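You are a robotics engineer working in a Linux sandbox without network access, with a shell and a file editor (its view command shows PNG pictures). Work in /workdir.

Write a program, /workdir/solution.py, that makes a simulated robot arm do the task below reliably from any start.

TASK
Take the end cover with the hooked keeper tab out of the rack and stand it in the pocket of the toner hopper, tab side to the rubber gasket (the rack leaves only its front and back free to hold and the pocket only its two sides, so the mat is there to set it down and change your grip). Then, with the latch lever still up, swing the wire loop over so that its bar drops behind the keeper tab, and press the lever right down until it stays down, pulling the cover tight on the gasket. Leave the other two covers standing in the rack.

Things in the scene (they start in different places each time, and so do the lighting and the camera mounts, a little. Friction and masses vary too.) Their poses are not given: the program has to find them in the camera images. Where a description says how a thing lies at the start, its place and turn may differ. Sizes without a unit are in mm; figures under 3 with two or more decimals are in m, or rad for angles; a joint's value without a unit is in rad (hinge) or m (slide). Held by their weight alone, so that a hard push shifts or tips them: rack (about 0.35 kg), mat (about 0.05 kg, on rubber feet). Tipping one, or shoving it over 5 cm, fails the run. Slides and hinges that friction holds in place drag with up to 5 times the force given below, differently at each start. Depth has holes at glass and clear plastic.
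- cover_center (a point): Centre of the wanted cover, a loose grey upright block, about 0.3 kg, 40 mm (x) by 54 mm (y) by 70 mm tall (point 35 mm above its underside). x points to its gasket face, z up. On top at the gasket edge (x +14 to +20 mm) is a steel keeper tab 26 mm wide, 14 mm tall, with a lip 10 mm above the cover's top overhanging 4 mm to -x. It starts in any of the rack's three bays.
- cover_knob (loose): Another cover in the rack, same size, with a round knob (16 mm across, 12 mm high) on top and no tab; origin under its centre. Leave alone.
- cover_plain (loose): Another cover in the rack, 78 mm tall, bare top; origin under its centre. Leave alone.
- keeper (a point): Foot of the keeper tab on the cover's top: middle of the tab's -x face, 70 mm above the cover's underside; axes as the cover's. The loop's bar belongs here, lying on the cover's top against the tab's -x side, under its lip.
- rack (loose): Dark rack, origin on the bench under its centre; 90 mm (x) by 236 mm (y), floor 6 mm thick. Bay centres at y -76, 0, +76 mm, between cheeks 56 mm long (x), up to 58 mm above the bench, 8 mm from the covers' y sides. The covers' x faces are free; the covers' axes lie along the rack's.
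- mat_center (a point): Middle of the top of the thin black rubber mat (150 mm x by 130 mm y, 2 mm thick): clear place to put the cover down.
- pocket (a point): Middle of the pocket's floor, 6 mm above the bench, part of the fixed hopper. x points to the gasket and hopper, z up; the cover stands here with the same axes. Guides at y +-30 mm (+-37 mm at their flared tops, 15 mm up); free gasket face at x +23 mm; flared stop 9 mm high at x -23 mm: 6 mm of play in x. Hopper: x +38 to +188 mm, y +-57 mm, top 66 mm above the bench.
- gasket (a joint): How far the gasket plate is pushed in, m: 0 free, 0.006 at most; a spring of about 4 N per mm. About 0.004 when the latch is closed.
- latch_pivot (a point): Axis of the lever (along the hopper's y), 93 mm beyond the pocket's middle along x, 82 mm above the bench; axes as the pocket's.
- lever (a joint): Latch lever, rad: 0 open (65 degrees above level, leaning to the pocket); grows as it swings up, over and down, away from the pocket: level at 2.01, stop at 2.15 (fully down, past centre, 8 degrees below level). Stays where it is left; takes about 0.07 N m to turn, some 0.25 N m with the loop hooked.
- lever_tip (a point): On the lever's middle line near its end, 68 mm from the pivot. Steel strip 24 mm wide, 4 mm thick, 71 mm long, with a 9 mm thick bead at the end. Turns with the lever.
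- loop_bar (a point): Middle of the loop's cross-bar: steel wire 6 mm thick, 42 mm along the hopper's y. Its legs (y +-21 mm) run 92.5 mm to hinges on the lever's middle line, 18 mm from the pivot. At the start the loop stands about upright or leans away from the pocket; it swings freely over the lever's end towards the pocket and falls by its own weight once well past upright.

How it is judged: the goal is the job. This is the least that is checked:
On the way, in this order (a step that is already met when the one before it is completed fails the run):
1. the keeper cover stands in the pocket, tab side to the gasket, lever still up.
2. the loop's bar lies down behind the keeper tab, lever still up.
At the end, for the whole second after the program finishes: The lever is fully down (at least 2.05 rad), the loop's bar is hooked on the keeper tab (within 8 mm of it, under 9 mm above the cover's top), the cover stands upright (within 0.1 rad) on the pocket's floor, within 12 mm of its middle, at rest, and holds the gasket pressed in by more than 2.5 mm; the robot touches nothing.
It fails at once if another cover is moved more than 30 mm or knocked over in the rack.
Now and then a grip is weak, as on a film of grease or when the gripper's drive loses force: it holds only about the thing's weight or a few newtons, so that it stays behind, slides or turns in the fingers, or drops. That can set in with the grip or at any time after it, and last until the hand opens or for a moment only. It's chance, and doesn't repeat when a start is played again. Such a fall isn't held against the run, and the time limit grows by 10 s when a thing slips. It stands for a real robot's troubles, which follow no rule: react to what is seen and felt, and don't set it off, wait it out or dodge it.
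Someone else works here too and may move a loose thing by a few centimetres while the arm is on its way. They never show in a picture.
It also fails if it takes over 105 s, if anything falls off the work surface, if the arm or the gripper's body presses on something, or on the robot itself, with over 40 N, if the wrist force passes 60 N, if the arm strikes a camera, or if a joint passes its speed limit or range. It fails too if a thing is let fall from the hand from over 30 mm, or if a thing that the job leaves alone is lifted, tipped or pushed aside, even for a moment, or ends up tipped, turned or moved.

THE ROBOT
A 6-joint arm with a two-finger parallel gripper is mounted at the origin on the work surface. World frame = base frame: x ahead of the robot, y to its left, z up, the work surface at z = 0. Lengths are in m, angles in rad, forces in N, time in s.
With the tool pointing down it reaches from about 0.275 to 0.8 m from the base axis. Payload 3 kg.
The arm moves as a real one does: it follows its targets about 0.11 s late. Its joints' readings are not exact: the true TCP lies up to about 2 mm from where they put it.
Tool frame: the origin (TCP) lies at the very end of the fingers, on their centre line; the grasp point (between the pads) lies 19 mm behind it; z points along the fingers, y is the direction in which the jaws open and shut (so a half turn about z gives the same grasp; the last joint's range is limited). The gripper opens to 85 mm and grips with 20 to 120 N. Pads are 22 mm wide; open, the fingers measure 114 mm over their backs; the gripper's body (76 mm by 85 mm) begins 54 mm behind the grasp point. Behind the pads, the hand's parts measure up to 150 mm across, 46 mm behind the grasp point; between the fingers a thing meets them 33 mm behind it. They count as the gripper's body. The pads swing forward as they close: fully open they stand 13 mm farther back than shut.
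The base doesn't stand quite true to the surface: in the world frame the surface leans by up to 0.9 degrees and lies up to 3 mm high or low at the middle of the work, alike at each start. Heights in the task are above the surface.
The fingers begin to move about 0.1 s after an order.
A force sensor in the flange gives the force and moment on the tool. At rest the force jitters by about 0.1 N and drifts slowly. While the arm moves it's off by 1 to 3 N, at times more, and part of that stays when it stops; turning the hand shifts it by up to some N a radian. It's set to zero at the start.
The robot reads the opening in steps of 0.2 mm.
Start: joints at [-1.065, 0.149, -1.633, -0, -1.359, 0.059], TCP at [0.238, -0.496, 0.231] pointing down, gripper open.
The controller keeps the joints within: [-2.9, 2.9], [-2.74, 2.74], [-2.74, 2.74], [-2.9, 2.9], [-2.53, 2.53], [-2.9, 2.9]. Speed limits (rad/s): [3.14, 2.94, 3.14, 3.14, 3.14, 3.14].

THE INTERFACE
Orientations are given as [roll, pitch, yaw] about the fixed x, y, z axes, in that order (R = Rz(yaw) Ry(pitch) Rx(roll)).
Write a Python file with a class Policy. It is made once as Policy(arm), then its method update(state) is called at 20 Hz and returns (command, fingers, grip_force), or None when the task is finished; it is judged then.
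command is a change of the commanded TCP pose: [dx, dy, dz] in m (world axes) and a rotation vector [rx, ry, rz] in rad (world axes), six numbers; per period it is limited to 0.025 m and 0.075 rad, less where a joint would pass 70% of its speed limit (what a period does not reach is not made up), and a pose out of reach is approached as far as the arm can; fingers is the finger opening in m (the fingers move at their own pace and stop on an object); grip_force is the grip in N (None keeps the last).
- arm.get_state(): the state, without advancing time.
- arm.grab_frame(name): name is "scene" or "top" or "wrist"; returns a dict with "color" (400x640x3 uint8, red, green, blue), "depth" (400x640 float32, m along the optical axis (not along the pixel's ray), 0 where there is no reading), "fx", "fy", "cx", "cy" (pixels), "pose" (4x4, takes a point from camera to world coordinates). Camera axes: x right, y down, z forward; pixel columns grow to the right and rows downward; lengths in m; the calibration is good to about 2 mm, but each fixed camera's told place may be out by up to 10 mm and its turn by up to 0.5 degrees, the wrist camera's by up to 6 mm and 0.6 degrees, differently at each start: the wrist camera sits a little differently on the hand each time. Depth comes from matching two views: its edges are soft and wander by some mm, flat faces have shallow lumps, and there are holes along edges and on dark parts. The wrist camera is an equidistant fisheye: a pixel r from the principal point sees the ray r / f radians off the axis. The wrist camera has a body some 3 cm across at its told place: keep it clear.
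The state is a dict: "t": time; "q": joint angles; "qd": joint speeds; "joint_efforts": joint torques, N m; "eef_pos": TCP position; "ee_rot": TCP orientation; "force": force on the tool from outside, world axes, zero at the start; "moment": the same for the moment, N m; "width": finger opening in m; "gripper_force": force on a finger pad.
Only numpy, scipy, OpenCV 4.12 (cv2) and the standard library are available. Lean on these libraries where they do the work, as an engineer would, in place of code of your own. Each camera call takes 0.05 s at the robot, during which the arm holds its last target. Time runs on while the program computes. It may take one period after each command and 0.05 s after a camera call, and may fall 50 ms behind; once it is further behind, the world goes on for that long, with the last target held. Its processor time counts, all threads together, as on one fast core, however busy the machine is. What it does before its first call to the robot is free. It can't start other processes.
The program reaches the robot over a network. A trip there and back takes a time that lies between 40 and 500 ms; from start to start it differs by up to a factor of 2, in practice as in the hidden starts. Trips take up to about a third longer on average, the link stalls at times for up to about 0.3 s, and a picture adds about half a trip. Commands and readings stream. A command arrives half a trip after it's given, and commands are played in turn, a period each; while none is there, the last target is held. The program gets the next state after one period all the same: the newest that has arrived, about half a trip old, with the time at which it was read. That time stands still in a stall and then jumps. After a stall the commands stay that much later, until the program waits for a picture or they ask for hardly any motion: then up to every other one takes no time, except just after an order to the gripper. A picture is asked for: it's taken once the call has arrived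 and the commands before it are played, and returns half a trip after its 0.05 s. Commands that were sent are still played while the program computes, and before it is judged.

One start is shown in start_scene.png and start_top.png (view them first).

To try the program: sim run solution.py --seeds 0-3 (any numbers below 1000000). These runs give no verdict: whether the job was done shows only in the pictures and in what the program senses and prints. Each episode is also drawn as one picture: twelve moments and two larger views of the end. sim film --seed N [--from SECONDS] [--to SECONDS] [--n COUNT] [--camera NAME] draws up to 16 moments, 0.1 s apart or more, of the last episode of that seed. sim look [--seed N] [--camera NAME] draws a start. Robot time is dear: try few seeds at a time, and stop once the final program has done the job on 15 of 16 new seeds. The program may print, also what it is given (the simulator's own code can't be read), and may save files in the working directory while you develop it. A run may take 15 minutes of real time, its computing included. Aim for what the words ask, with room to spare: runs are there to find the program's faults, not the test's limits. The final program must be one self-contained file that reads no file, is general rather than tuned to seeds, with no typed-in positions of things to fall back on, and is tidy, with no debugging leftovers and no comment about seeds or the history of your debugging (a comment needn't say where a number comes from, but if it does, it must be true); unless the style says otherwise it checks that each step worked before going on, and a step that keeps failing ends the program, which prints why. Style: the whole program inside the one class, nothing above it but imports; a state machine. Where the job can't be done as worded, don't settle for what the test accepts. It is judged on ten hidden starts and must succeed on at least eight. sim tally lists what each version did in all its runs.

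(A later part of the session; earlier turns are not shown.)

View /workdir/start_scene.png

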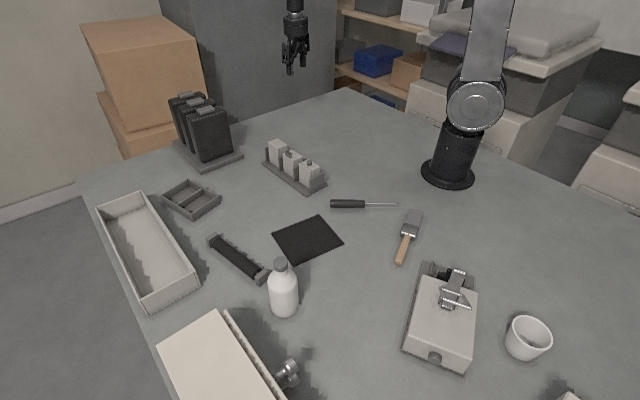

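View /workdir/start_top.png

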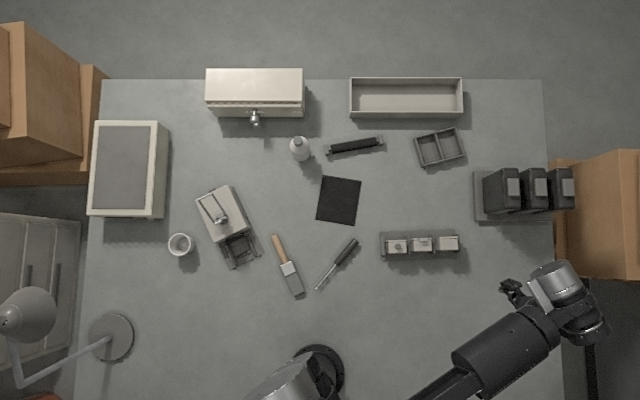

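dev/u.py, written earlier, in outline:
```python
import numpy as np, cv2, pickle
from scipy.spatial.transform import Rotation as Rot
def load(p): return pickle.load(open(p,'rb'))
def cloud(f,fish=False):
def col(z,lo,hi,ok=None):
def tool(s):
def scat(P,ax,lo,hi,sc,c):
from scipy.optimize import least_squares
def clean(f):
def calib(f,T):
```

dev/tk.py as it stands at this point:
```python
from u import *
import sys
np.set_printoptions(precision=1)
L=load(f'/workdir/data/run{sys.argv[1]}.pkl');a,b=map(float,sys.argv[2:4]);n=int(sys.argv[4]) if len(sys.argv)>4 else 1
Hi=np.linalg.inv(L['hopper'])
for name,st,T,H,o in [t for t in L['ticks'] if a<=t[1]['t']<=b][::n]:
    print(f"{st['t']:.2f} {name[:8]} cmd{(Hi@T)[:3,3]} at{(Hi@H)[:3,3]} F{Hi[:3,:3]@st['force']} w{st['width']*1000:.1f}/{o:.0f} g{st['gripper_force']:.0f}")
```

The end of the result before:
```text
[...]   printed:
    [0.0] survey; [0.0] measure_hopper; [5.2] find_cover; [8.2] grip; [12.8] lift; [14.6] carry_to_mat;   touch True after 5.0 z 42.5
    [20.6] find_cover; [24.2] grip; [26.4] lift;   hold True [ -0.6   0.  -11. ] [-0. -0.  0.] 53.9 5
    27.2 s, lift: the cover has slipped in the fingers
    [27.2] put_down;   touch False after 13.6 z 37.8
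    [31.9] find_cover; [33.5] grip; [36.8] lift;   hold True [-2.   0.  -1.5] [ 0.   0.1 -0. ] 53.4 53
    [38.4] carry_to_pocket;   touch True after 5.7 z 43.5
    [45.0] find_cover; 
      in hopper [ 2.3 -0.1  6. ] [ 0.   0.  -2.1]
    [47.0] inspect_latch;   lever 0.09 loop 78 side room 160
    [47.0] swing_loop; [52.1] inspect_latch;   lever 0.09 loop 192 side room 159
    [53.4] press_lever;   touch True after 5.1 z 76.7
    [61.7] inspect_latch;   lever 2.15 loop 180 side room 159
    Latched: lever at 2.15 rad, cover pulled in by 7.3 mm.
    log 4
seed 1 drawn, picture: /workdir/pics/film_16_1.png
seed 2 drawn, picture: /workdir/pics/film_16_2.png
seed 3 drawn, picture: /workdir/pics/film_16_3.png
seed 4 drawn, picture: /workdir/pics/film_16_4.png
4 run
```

```bash
cd /workdir/dev; cat > pk.py <<'E'
from u import *
import sys
for k in sys.argv[1:]:
    L=load(f'/workdir/data/run{k}.pkl');T=L['ticks'];F=np.array([t[1]['force'] for t in T]);t=np.array([x[1]['t'] for x in T])
    from scipy.ndimage import median_filter
    d=np.linalg.norm(F-median_filter(F,(81,1),mode='nearest'),axis=1);out=[];i=0
    while i<len(d):
        if d[i]>7:
            j=i
            while j<len(d) and d[j]>5:j+=1
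            m=i+np.argmax(d[i:j]);out.append(f'{T[m][0]}@{t[m]:.1f}:{d[m]:.0f}');i=j
        i+=1
    print(k,*out)
E
python3 pk.py 1 2 3 4; python3 tk.py 3 48 55.5 3; cd ..; sim film --seed 1 --from 40 --to 55 --n 16 --camera scene
```

```text
1 lift@13.2:15 find_cover@20.5:18 lift@26.7:19 carry_to_pocket@33.4:14 press_lever@43.8:8 press_lever@45.1:8 press_lever@49.3:13
2 lift@12.8:11 find_cover@20.7:12 lift@26.5:18 find_cover@33.8:21 press_lever@45.6:8 press_lever@46.6:9 press_lever@50.5:16
3 lift@13.5:14 find_cover@21.8:19 grip@27.5:19 find_cover@35.5:29 press_lever@54.4:17
4 lift@13.1:18 find_cover@20.6:16 grip@26.2:16 lift@37.0:20 find_cover@45.0:20 press_lever@61.1:15
48.00 press_le cmd[ 41.9   0.  130.5] at[ 41.6  -0.6 132.8] F[4.4 4.2 1.1] w0.0/0 g0
48.15 press_le cmd[ 46.   -0.  130.4] at[ 41.6  -0.2 132.2] F[4.4 3.8 1. ] w0.0/0 g0
48.34 press_le cmd[ 53.1  -0.  130.2] at[ 41.4  -0.  131.1] F[4.1 3.7 1.4] w0.0/0 g0
48.48 press_le cmd[ 62.   -0.  132.2] at[ 40.6  -0.1 127.9] F[3.3 4.  0.1] w0.0/0 g0
48.62 press_le cmd[ 72.8  -0.  135.2] at[ 48.3  -0.4 128.6] F[ 3.1  5.2 -0.2] w0.0/0 g0
48.78 press_le cmd[ 85.3  -0.  135.9] at[ 60.4  -0.5 131. ] F[ 4.   4.  -0.2] w0.0/0 g0
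48.93 press_le cmd[ 98.1  -0.  133.6] at[ 69.2  -0.4 134.3] F[ 0.6  3.7 -2.2] w0.0/0 g1
49.08 press_le cmd[110.1  -0.  128.1] at[ 81.6  -0.4 136.1] F[-0.1  3.2 -2.2] w0.0/0 g2
49.22 press_le cmd[120.1  -0.  120.2] at[ 93.1  -0.5 135.3] F[0.9 3.2 0.1] w0.0/0 g2
49.31 press_le cmd[127.5  -0.  111.2] at[101.   -0.5 133.3] F[1.5 1.5 1.6] w0.0/0 g1
49.51 press_le cmd[132.1  -0.  102.2] at[114.2  -0.3 125.5] F[2.4 2.9 4.7] w0.0/0 g2
49.65 press_le cmd[134.5   0.   94.7] at[118.5  -0.3 121.8] F[1.  4.  4.8] w0.0/0 g2
49.82 press_le cmd[135.5   0.   89.6] at[127.2  -0.4 113. ] F[3.3 3.  7.4] w0.0/0 g2
49.98 press_le cmd[135.7   0.   87.8] at[133.   -0.5 103.5] F[5.3 3.3 6.9] w0.0/0 g3
50.12 press_le cmd[135.7   0.   94.8] at[135.6  -0.5  95.9] F[6.2 3.3 6.3] w0.0/0 g2
50.28 press_le cmd[135.7   0.  104.8] at[136.8  -0.5  90.6] F[6.9 3.6 5.3] w0.0/0 g2
50.38 press_le cmd[139.4   0.  105.8] at[137.   -0.5  89.4] F[6.8 3.4 5.5] w0.0/0 g2
50.58 press_le cmd[151.6   0.  105.9] at[134.8  -0.4  90.4] F[ 3.6  3.8 -0.2] w0.0/0 g0
50.73 press_le cmd[159.  -0. 106.] at[134.7  -0.1 100.9] F[3.2 3.6 0.4] w0.0/0 g0
50.89 press_le cmd[159.  -0. 106.] at[141.8  -0.2 109.4] F[3.6 4.  1.2] w0.0/0 g0
51.04 press_le cmd[159.  -0. 106.] at[154.3  -0.6 110.8] F[3.8 4.  0.9] w0.0/0 g0
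51.17 press_le cmd[159.  -0. 106.] at[159.   -0.8 107.4] F[ 3.3  4.7 -0.3] w0.0/0 g0
51.33 press_le cmd[159.  -0. 105.] at[158.8  -0.8 106.3] F[ 3.5  4.5 -0.1] w0.0/0 g0
51.48 press_le cmd[159.   -0.  100.8] at[158.8  -0.5 106.3] F[ 3.6  4.7 -0. ] w0.0/0 g0
51.63 press_le cmd[159.   -0.   94.6] at[158.9   0.1 106.3] F[ 3.5  4.2 -0.1] w0.0/0 g0
51.77 press_le cmd[159.   -0.   88.1] at[158.6   0.1 105.4] F[3.7 4.5 0.5] w0.0/0 g0
51.93 press_le cmd[159.   -0.   83.1] at[161.5  -0.2 100.5] F[4.  5.  0.3] w0.0/0 g0
52.06 press_le cmd[159.  -0.  81.] at[160.7  -0.3  93.9] F[7.  4.6 3.7] w-0.0/0 g2
52.22 press_le cmd[159.  -0.  81.] at[160.3  -0.4  87. ] F[6.3 4.3 2.9] w-0.0/0 g1
52.37 press_le cmd[159.  -0.  81.] at[159.3  -0.5  82.5] F[6.7 4.3 3.1] w-0.0/0 g1
52.52 press_le cmd[159.   -0.   80.1] at[159.   -0.5  81.7] F[6.1 4.7 3.1] w-0.0/0 g1
52.62 press_le cmd[159.   -0.   79.2] at[159.   -0.5  81.7] F[6.2 4.8 3.2] w-0.0/0 g1
52.84 press_le cmd[159.   -0.   78.8] at[159.1  -0.5  81.4] F[5.8 4.9 2.8] w-0.0/0 g1
52.98 press_le cmd[159.   -0.   78.5] at[159.   -0.5  81.1] F[6.1 4.7 3.2] w-0.0/0 g1
53.12 press_le cmd[159.   -0.   77.6] at[159.   -0.3  79.9] F[4.9 3.3 2.8] w0.0/0 g1
53.28 press_le cmd[159.   -0.   76.7] at[158.8  -0.3  78.9] F[6.2 3.8 3. ] w0.0/0 g1
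53.42 press_le cmd[159.   -0.   75.8] at[158.8  -0.3  78.2] F[5.3 4.5 3. ] w0.0/0 g1
53.58 press_le cmd[159.   -0.   74.9] at[158.8  -0.3  77.3] F[4.9 4.6 2.8] w0.0/0 g1
53.73 press_le cmd[159.  -0.  74.] at[158.7  -0.4  76.5] F[4.3 4.3 2.8] w0.0/0 g1
53.87 press_le cmd[159.   -0.   73.4] at[158.7  -0.4  75.8] F[3.4 4.2 2.9] w0.0/0 g1
54.04 press_le cmd[159.   -0.   72.8] at[158.8  -0.4  75.4] F[1.3 4.2 9.6] w-0.0/0 g4
54.17 press_le cmd[159.   -0.   75.2] at[158.8  -0.4  75.2] F[-0.2  4.4 13.3] w-0.0/0 g6
54.33 press_le cmd[159.   -0.   75.2] at[158.8  -0.4  75. ] F[-1.5  4.6 17.8] w-0.0/0 g9
54.48 press_le cmd[159.   -0.   94.9] at[158.8  -0.4  74.9] F[-1.9  4.8 17.9] w-0.0/0 g9
54.60 press_le cmd[159.   -0.  122.4] at[158.8  -0.4  74.9] F[-2.1  5.  18. ] w-0.0/0 g9
54.76 press_le cmd[159.   -0.  125.2] at[157.5  -0.3  76.1] F[ 4.   5.2 -2.5] w0.0/0 g0
54.92 press_le cmd[159.   -0.  125.2] at[153.4   0.4  99.8] F[ 2.4  4.1 -0.5] w0.0/0 g0
55.08 press_le cmd[159.   -0.  125.2] at[157.9   0.7 121.2] F[3.2 5.1 0.5] w0.0/0 g0
55.23 press_le cmd[159.   -0.  125.2] at[157.8   0.8 122.9] F[ 3.9  5.1 -0.3] w0.0/0 g0
55.38 inspect_ cmd[159.   -0.  145.8] at[158.3   0.8 124. ] F[ 4.   4.7 -0.1] w0.0/85 g0
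picture: /workdir/pics/part_0_1.png
```

View /workdir/pics/part_0_1.png

```bash
cd /workdir/dev; python3 tk.py 3 33.5 36 2; python3 tk.py 4 25.8 28.5 1; python3 - <<'E'
from u import *
rows=[]
for k in (1,3):
    L=load(f'/workdir/data/run{k}.pkl');rows.append(np.hstack([cv2.resize(f['color'][40:340,200:440,::-1],None,fx=2,fy=2) for n,f,s in L['frames'][-3:]]))
cv2.imwrite('/workdir/pics/a.png',np.vstack(rows))
E
```

View /workdir/pics/a.png

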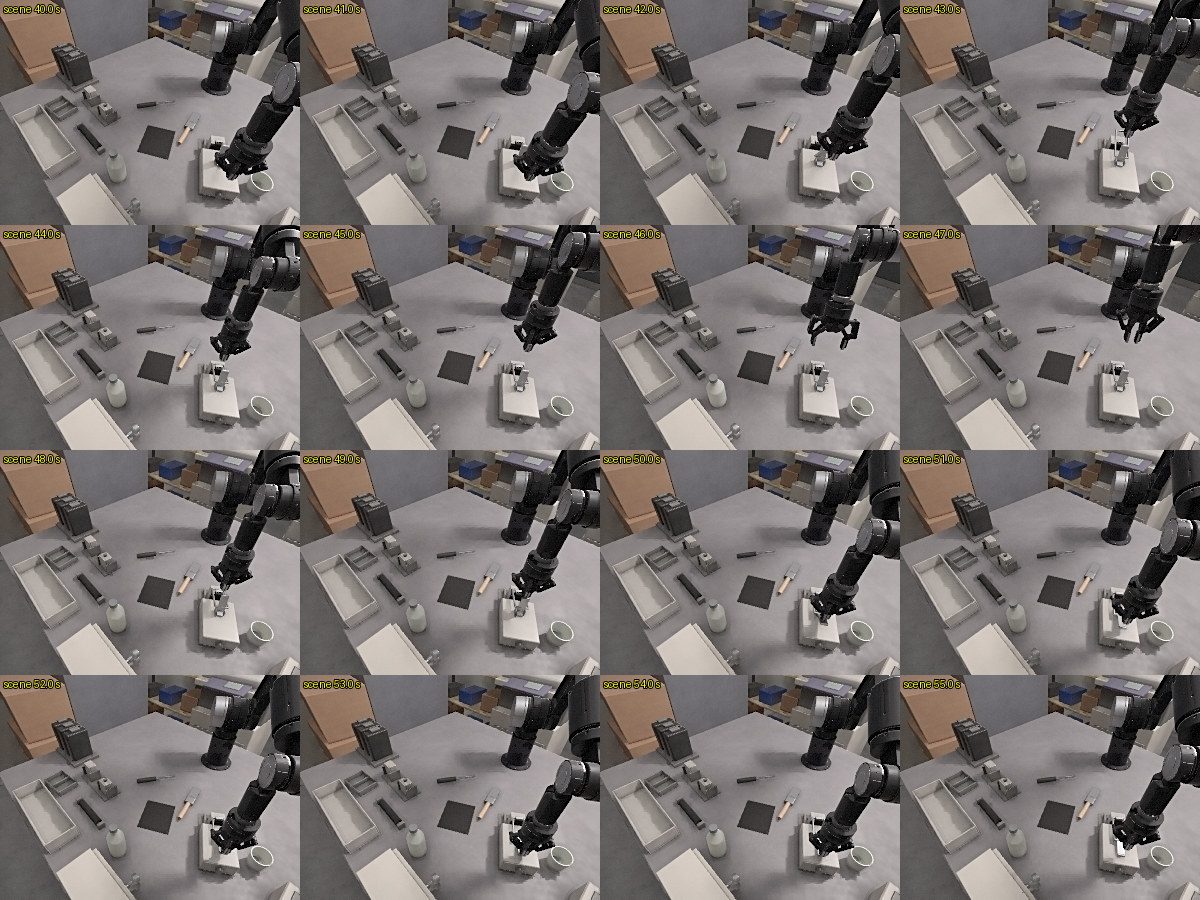

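```text
33.50 carry_to cmd[ 3.2  0.  47.6] at[ 5.2 -0.8 62.9] F[ 2.8  5.  -2.1] w53.4/46 g53
33.64 carry_to cmd[ 3.2  0.  47.6] at[ 4.6 -0.8 53.6] F[ 3.3  3.6 -2.2] w53.4/46 g53
33.74 carry_to cmd[ 3.2  0.  47.6] at[ 3.5 -0.9 48.7] F[ 3.1  4.7 -3.1] w53.4/46 g53
33.83 carry_to cmd[ 3.2  0.  47. ] at[ 3.2 -0.9 48. ] F[ 3.6  4.5 -2.6] w53.4/46 g53
33.92 carry_to cmd[ 3.2  0.  46.4] at[ 3.3 -0.5 47.9] F[ 3.1  4.7 -2.7] w53.4/46 g53
34.03 carry_to cmd[ 3.2  0.  45.8] at[ 3.3 -0.4 47.9] F[ 3.3  4.  -3.1] w53.4/46 g53
34.12 carry_to cmd[ 3.2  0.  45.3] at[ 3.3 -0.3 47.9] F[ 3.1  4.  -2.8] w53.4/46 g53
34.25 carry_to cmd[ 3.2  0.  45.1] at[ 3.7 -0.3 47.7] F[ 3.   4.1 -2.2] w53.4/46 g53
34.32 carry_to cmd[ 3.2  0.  44.8] at[ 3.4 -0.2 47.4] F[ 2.5  4.  -2.4] w53.4/46 g53
34.45 carry_to cmd[ 3.2  0.  44.2] at[ 3.4 -0.2 46.5] F[ 2.7  4.3 -2.2] w53.4/46 g53
34.54 carry_to cmd[ 3.2  0.  43.6] at[ 3.3 -0.2 46. ] F[ 3.4  4.4 -2. ] w53.4/46 g53
34.63 carry_to cmd[ 3.2  0.  43.1] at[ 3.3 -0.2 45.7] F[ 3.2  4.6 -1.4] w53.4/46 g53
34.73 carry_to cmd[ 3.2  0.  42.8] at[ 3.4 -0.2 45.4] F[ 2.9  4.2 -2.5] w53.4/46 g53
34.85 carry_to cmd[ 3.2  0.  42.2] at[ 3.5 -0.2 44.8] F[ 3.2  4.  -2.6] w53.4/46 g53
34.93 carry_to cmd[ 3.2  0.  41.6] at[ 3.4 -0.2 44.1] F[ 2.9  3.6 -2.3] w53.4/46 g53
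35.04 carry_to cmd[ 3.2  0.  41. ] at[ 3.3 -0.2 43.5] F[ 4.3  4.2 -2.2] w53.4/46 g53
35.13 carry_to cmd[ 3.2  0.  40.6] at[ 3.3 -0.3 43.2] F[ 4.1  4.7 -1.8] w53.4/46 g53
35.23 carry_to cmd[ 3.2  0.  42.9] at[ 3.5 -0.3 42.9] F[1.5 5.5 9.4] w53.4/46 g54
35.34 carry_to cmd[ 3.2  0.  42.9] at[ 4.  -0.3 42.9] F[-0.5  4.5 18.3] w53.4/46 g55
35.44 find_cov cmd[ 3.2  0.  42.9] at[ 4.5 -0.4 42.9] F[-2.3  4.4 26.8] w53.4/85 g56
35.54 find_cov cmd[ 3.2  0.  42.9] at[ 4.6 -0.4 42.9] F[-2.7  4.7 27.8] w53.4/85 g57
35.64 find_cov cmd[ 3.2  0.  42.9] at[ 4.6 -0.4 42.9] F[-2.6  4.7 28. ] w53.4/85 g57
35.68 find_cov cmd[ 3.2  0.  42.9] at[ 4.6 -0.4 42.9] F[-2.8  4.9 28.1] w53.4/85 g57
35.85 find_cov cmd[ 3.2  0.  42.9] at[ 4.3 -0.4 42.6] F[3.4 5.2 1.5] w66.4/85 g0
35.92 find_cov cmd[ 3.2  0.  42.9] at[ 4.3 -0.4 42.6] F[3.2 4.9 1.9] w76.6/85 g0
25.83 grip cmd[ 148.6 -301.7   39. ] at[ 148.3 -303.4   39.3] F[ 3.8 -0.9  0.3] w85.0/46 g0
25.90 grip cmd[ 148.6 -301.7   39. ] at[ 148.3 -303.4   39.3] F[ 3.9 -1.2  0.5] w84.4/46 g0
25.93 grip cmd[ 148.6 -301.7   39. ] at[ 148.3 -303.4   39.3] F[ 3.6 -1.   0.4] w80.5/46 g0
25.97 grip cmd[ 148.6 -301.7   39. ] at[ 148.3 -303.4   39.3] F[ 4.  -0.9  0.5] w76.1/46 g0
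25.98 grip cmd[ 148.6 -301.7   39. ] at[ 148.3 -303.4   39.3] F[ 3.7 -0.9  0.6] w73.8/46 g0
26.07 grip cmd[ 148.6 -301.7   39. ] at[ 148.3 -303.4   39.3] F[ 3.6 -0.7  0.4] w61.0/46 g0
26.11 grip cmd[ 148.6 -301.7   39. ] at[ 148.4 -303.3   39.3] F[1.5 7.2 6.4] w56.2/46 g3
26.19 grip cmd[ 148.6 -301.7   39. ] at[ 148.7 -303.2   39.5] F[-1.3 -5.4 14.7] w53.4/46 g54
26.24 grip cmd[ 148.6 -301.7   39. ] at[ 148.7 -303.2   39.5] F[-1.2 -5.3 15. ] w53.4/46 g54
26.29 grip cmd[ 148.6 -301.7   39. ] at[ 148.7 -303.2   39.5] F[-1.3 -5.5 14.8] w53.4/46 g54
26.35 lift cmd[ 148.6 -301.7   40.2] at[ 148.6 -303.1   39.4] F[ 3.4 -3.5  3.2] w53.4/46 g53
26.38 lift cmd[ 148.6 -301.7   43.2] at[ 148.6 -303.    39.3] F[ 2.9 -1.5 -0.6] w53.8/46 g28
26.41 lift cmd[ 148.6 -301.7   46.8] at[ 148.6 -303.    39.3] F[ 3.  -0.9 -1.6] w53.9/46 g12
26.50 lift cmd[ 148.6 -301.7   49.7] at[ 148.7 -302.6   39.3] F[ 2.2 -2.1 -0.6] w53.9/46 g5
26.55 lift cmd[ 148.6 -301.7   51. ] at[ 148.7 -302.3   39.3] F[ 2.4 -2.4  0. ] w53.9/46 g5
26.59 lift cmd[ 148.6 -301.7   51. ] at[ 148.8 -302.2   39.3] F[ 2.8 -2.6  0.1] w53.9/46 g5
26.63 lift cmd[ 148.6 -301.7   51. ] at[ 148.8 -302.1   39.3] F[ 2.5 -2.5  0.2] w53.9/46 g5
26.69 lift cmd[ 148.6 -301.7   51. ] at[ 148.4 -301.9   39.9] F[ 3.5 -2.2 -0.5] w53.9/46 g5
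26.74 lift cmd[ 148.6 -301.7   51. ] at[ 147.2 -301.6   41.7] F[ 3.5 -1.9 -0.8] w53.9/46 g5
26.79 lift cmd[ 148.6 -301.7   51. ] at[ 146.3 -301.3   44.1] F[ 2.9 -2.  -0.1] w53.9/46 g5
26.84 lift cmd[ 148.6 -301.7   51. ] at[ 146.3 -301.2   46.3] F[ 3.1 -2.3 -0.8] w53.9/46 g4
26.90 lift cmd[ 148.6 -301.7   51. ] at[ 146.5 -301.1   48. ] F[ 3.  -1.6 -0.2] w53.9/46 g4
26.94 lift cmd[ 148.6 -301.7   51. ] at[ 146.6 -301.1   48.5] F[ 2.9 -2.  -0.8] w53.9/46 g4
27.00 put_down cmd[ 148.6 -301.7   50.9] at[ 147.7 -301.2   50.3] F[ 3.5 -2.2 -0.8] w53.9/46 g5
27.45 put_down cmd[ 148.6 -301.7   50.9] at[ 148.4 -301.3   51.1] F[ 3.  -0.7  0.3] w53.9/46 g5
27.51 put_down cmd[ 148.6 -301.7   50.9] at[ 148.5 -301.3   51.1] F[ 3.1 -0.3 -0.3] w53.9/46 g5
27.55 put_down cmd[ 148.6 -301.7   50.9] at[ 148.5 -301.3   51.2] F[ 3.1 -0.4  0.4] w53.9/46 g5
27.61 put_down cmd[ 148.6 -301.7   50.9] at[ 148.6 -301.3   51.3] F[ 2.7 -0.1 -0.2] w53.9/46 g5
27.65 put_down cmd[ 148.6 -301.7   50.9] at[ 148.6 -301.3   51.3] F[2.8 0.  0.2] w53.9/46 g5
27.71 put_down cmd[ 148.6 -301.7   50.9] at[ 148.6 -301.6   51.4] F[ 3.6 -0.9 -0.3] w53.9/46 g5
27.74 put_down cmd[ 148.6 -301.7   50.7] at[ 148.7 -301.7   51.5] F[ 3.3 -0.6 -0.6] w53.9/46 g5
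28.14 put_down cmd[ 148.6 -301.7   50.4] at[ 148.7 -301.7   51.5] F[ 3.1 -0.7 -0.5] w53.9/46 g5
28.23 put_down cmd[ 148.6 -301.7   50.1] at[ 148.7 -301.7   51.5] F[ 2.9 -0.7 -0.5] w53.9/46 g5
28.27 put_down cmd[ 148.6 -301.7   49.8] at[ 148.7 -301.7   51.5] F[ 3.4 -0.6 -0.5] w53.9/46 g5
28.31 put_down cmd[ 148.6 -301.7   49.5] at[ 148.7 -301.7   51.5] F[ 3.3 -0.8 -0.4] w53.9/46 g5
28.32 put_down cmd[ 148.6 -301.7   49.2] at[ 148.7 -301.7   51.5] F[ 3.  -0.9 -0.7] w53.9/46 g5
28.43 put_down cmd[ 148.6 -301.7   48.9] at[ 148.7 -301.7   51.5] F[ 3.1 -0.8 -0.3] w53.9/46 g5
28.45 put_down cmd[ 148.6 -301.7   48.9] at[ 148.7 -301.7   51.5] F[ 3.1 -0.7 -0.5] w53.9/46 g5
28.49 put_down cmd[ 148.6 -301.7   48.9] at[ 148.7 -301.7   51.5] F[ 3.1 -0.8 -0.3] w53.9/46 g5
```

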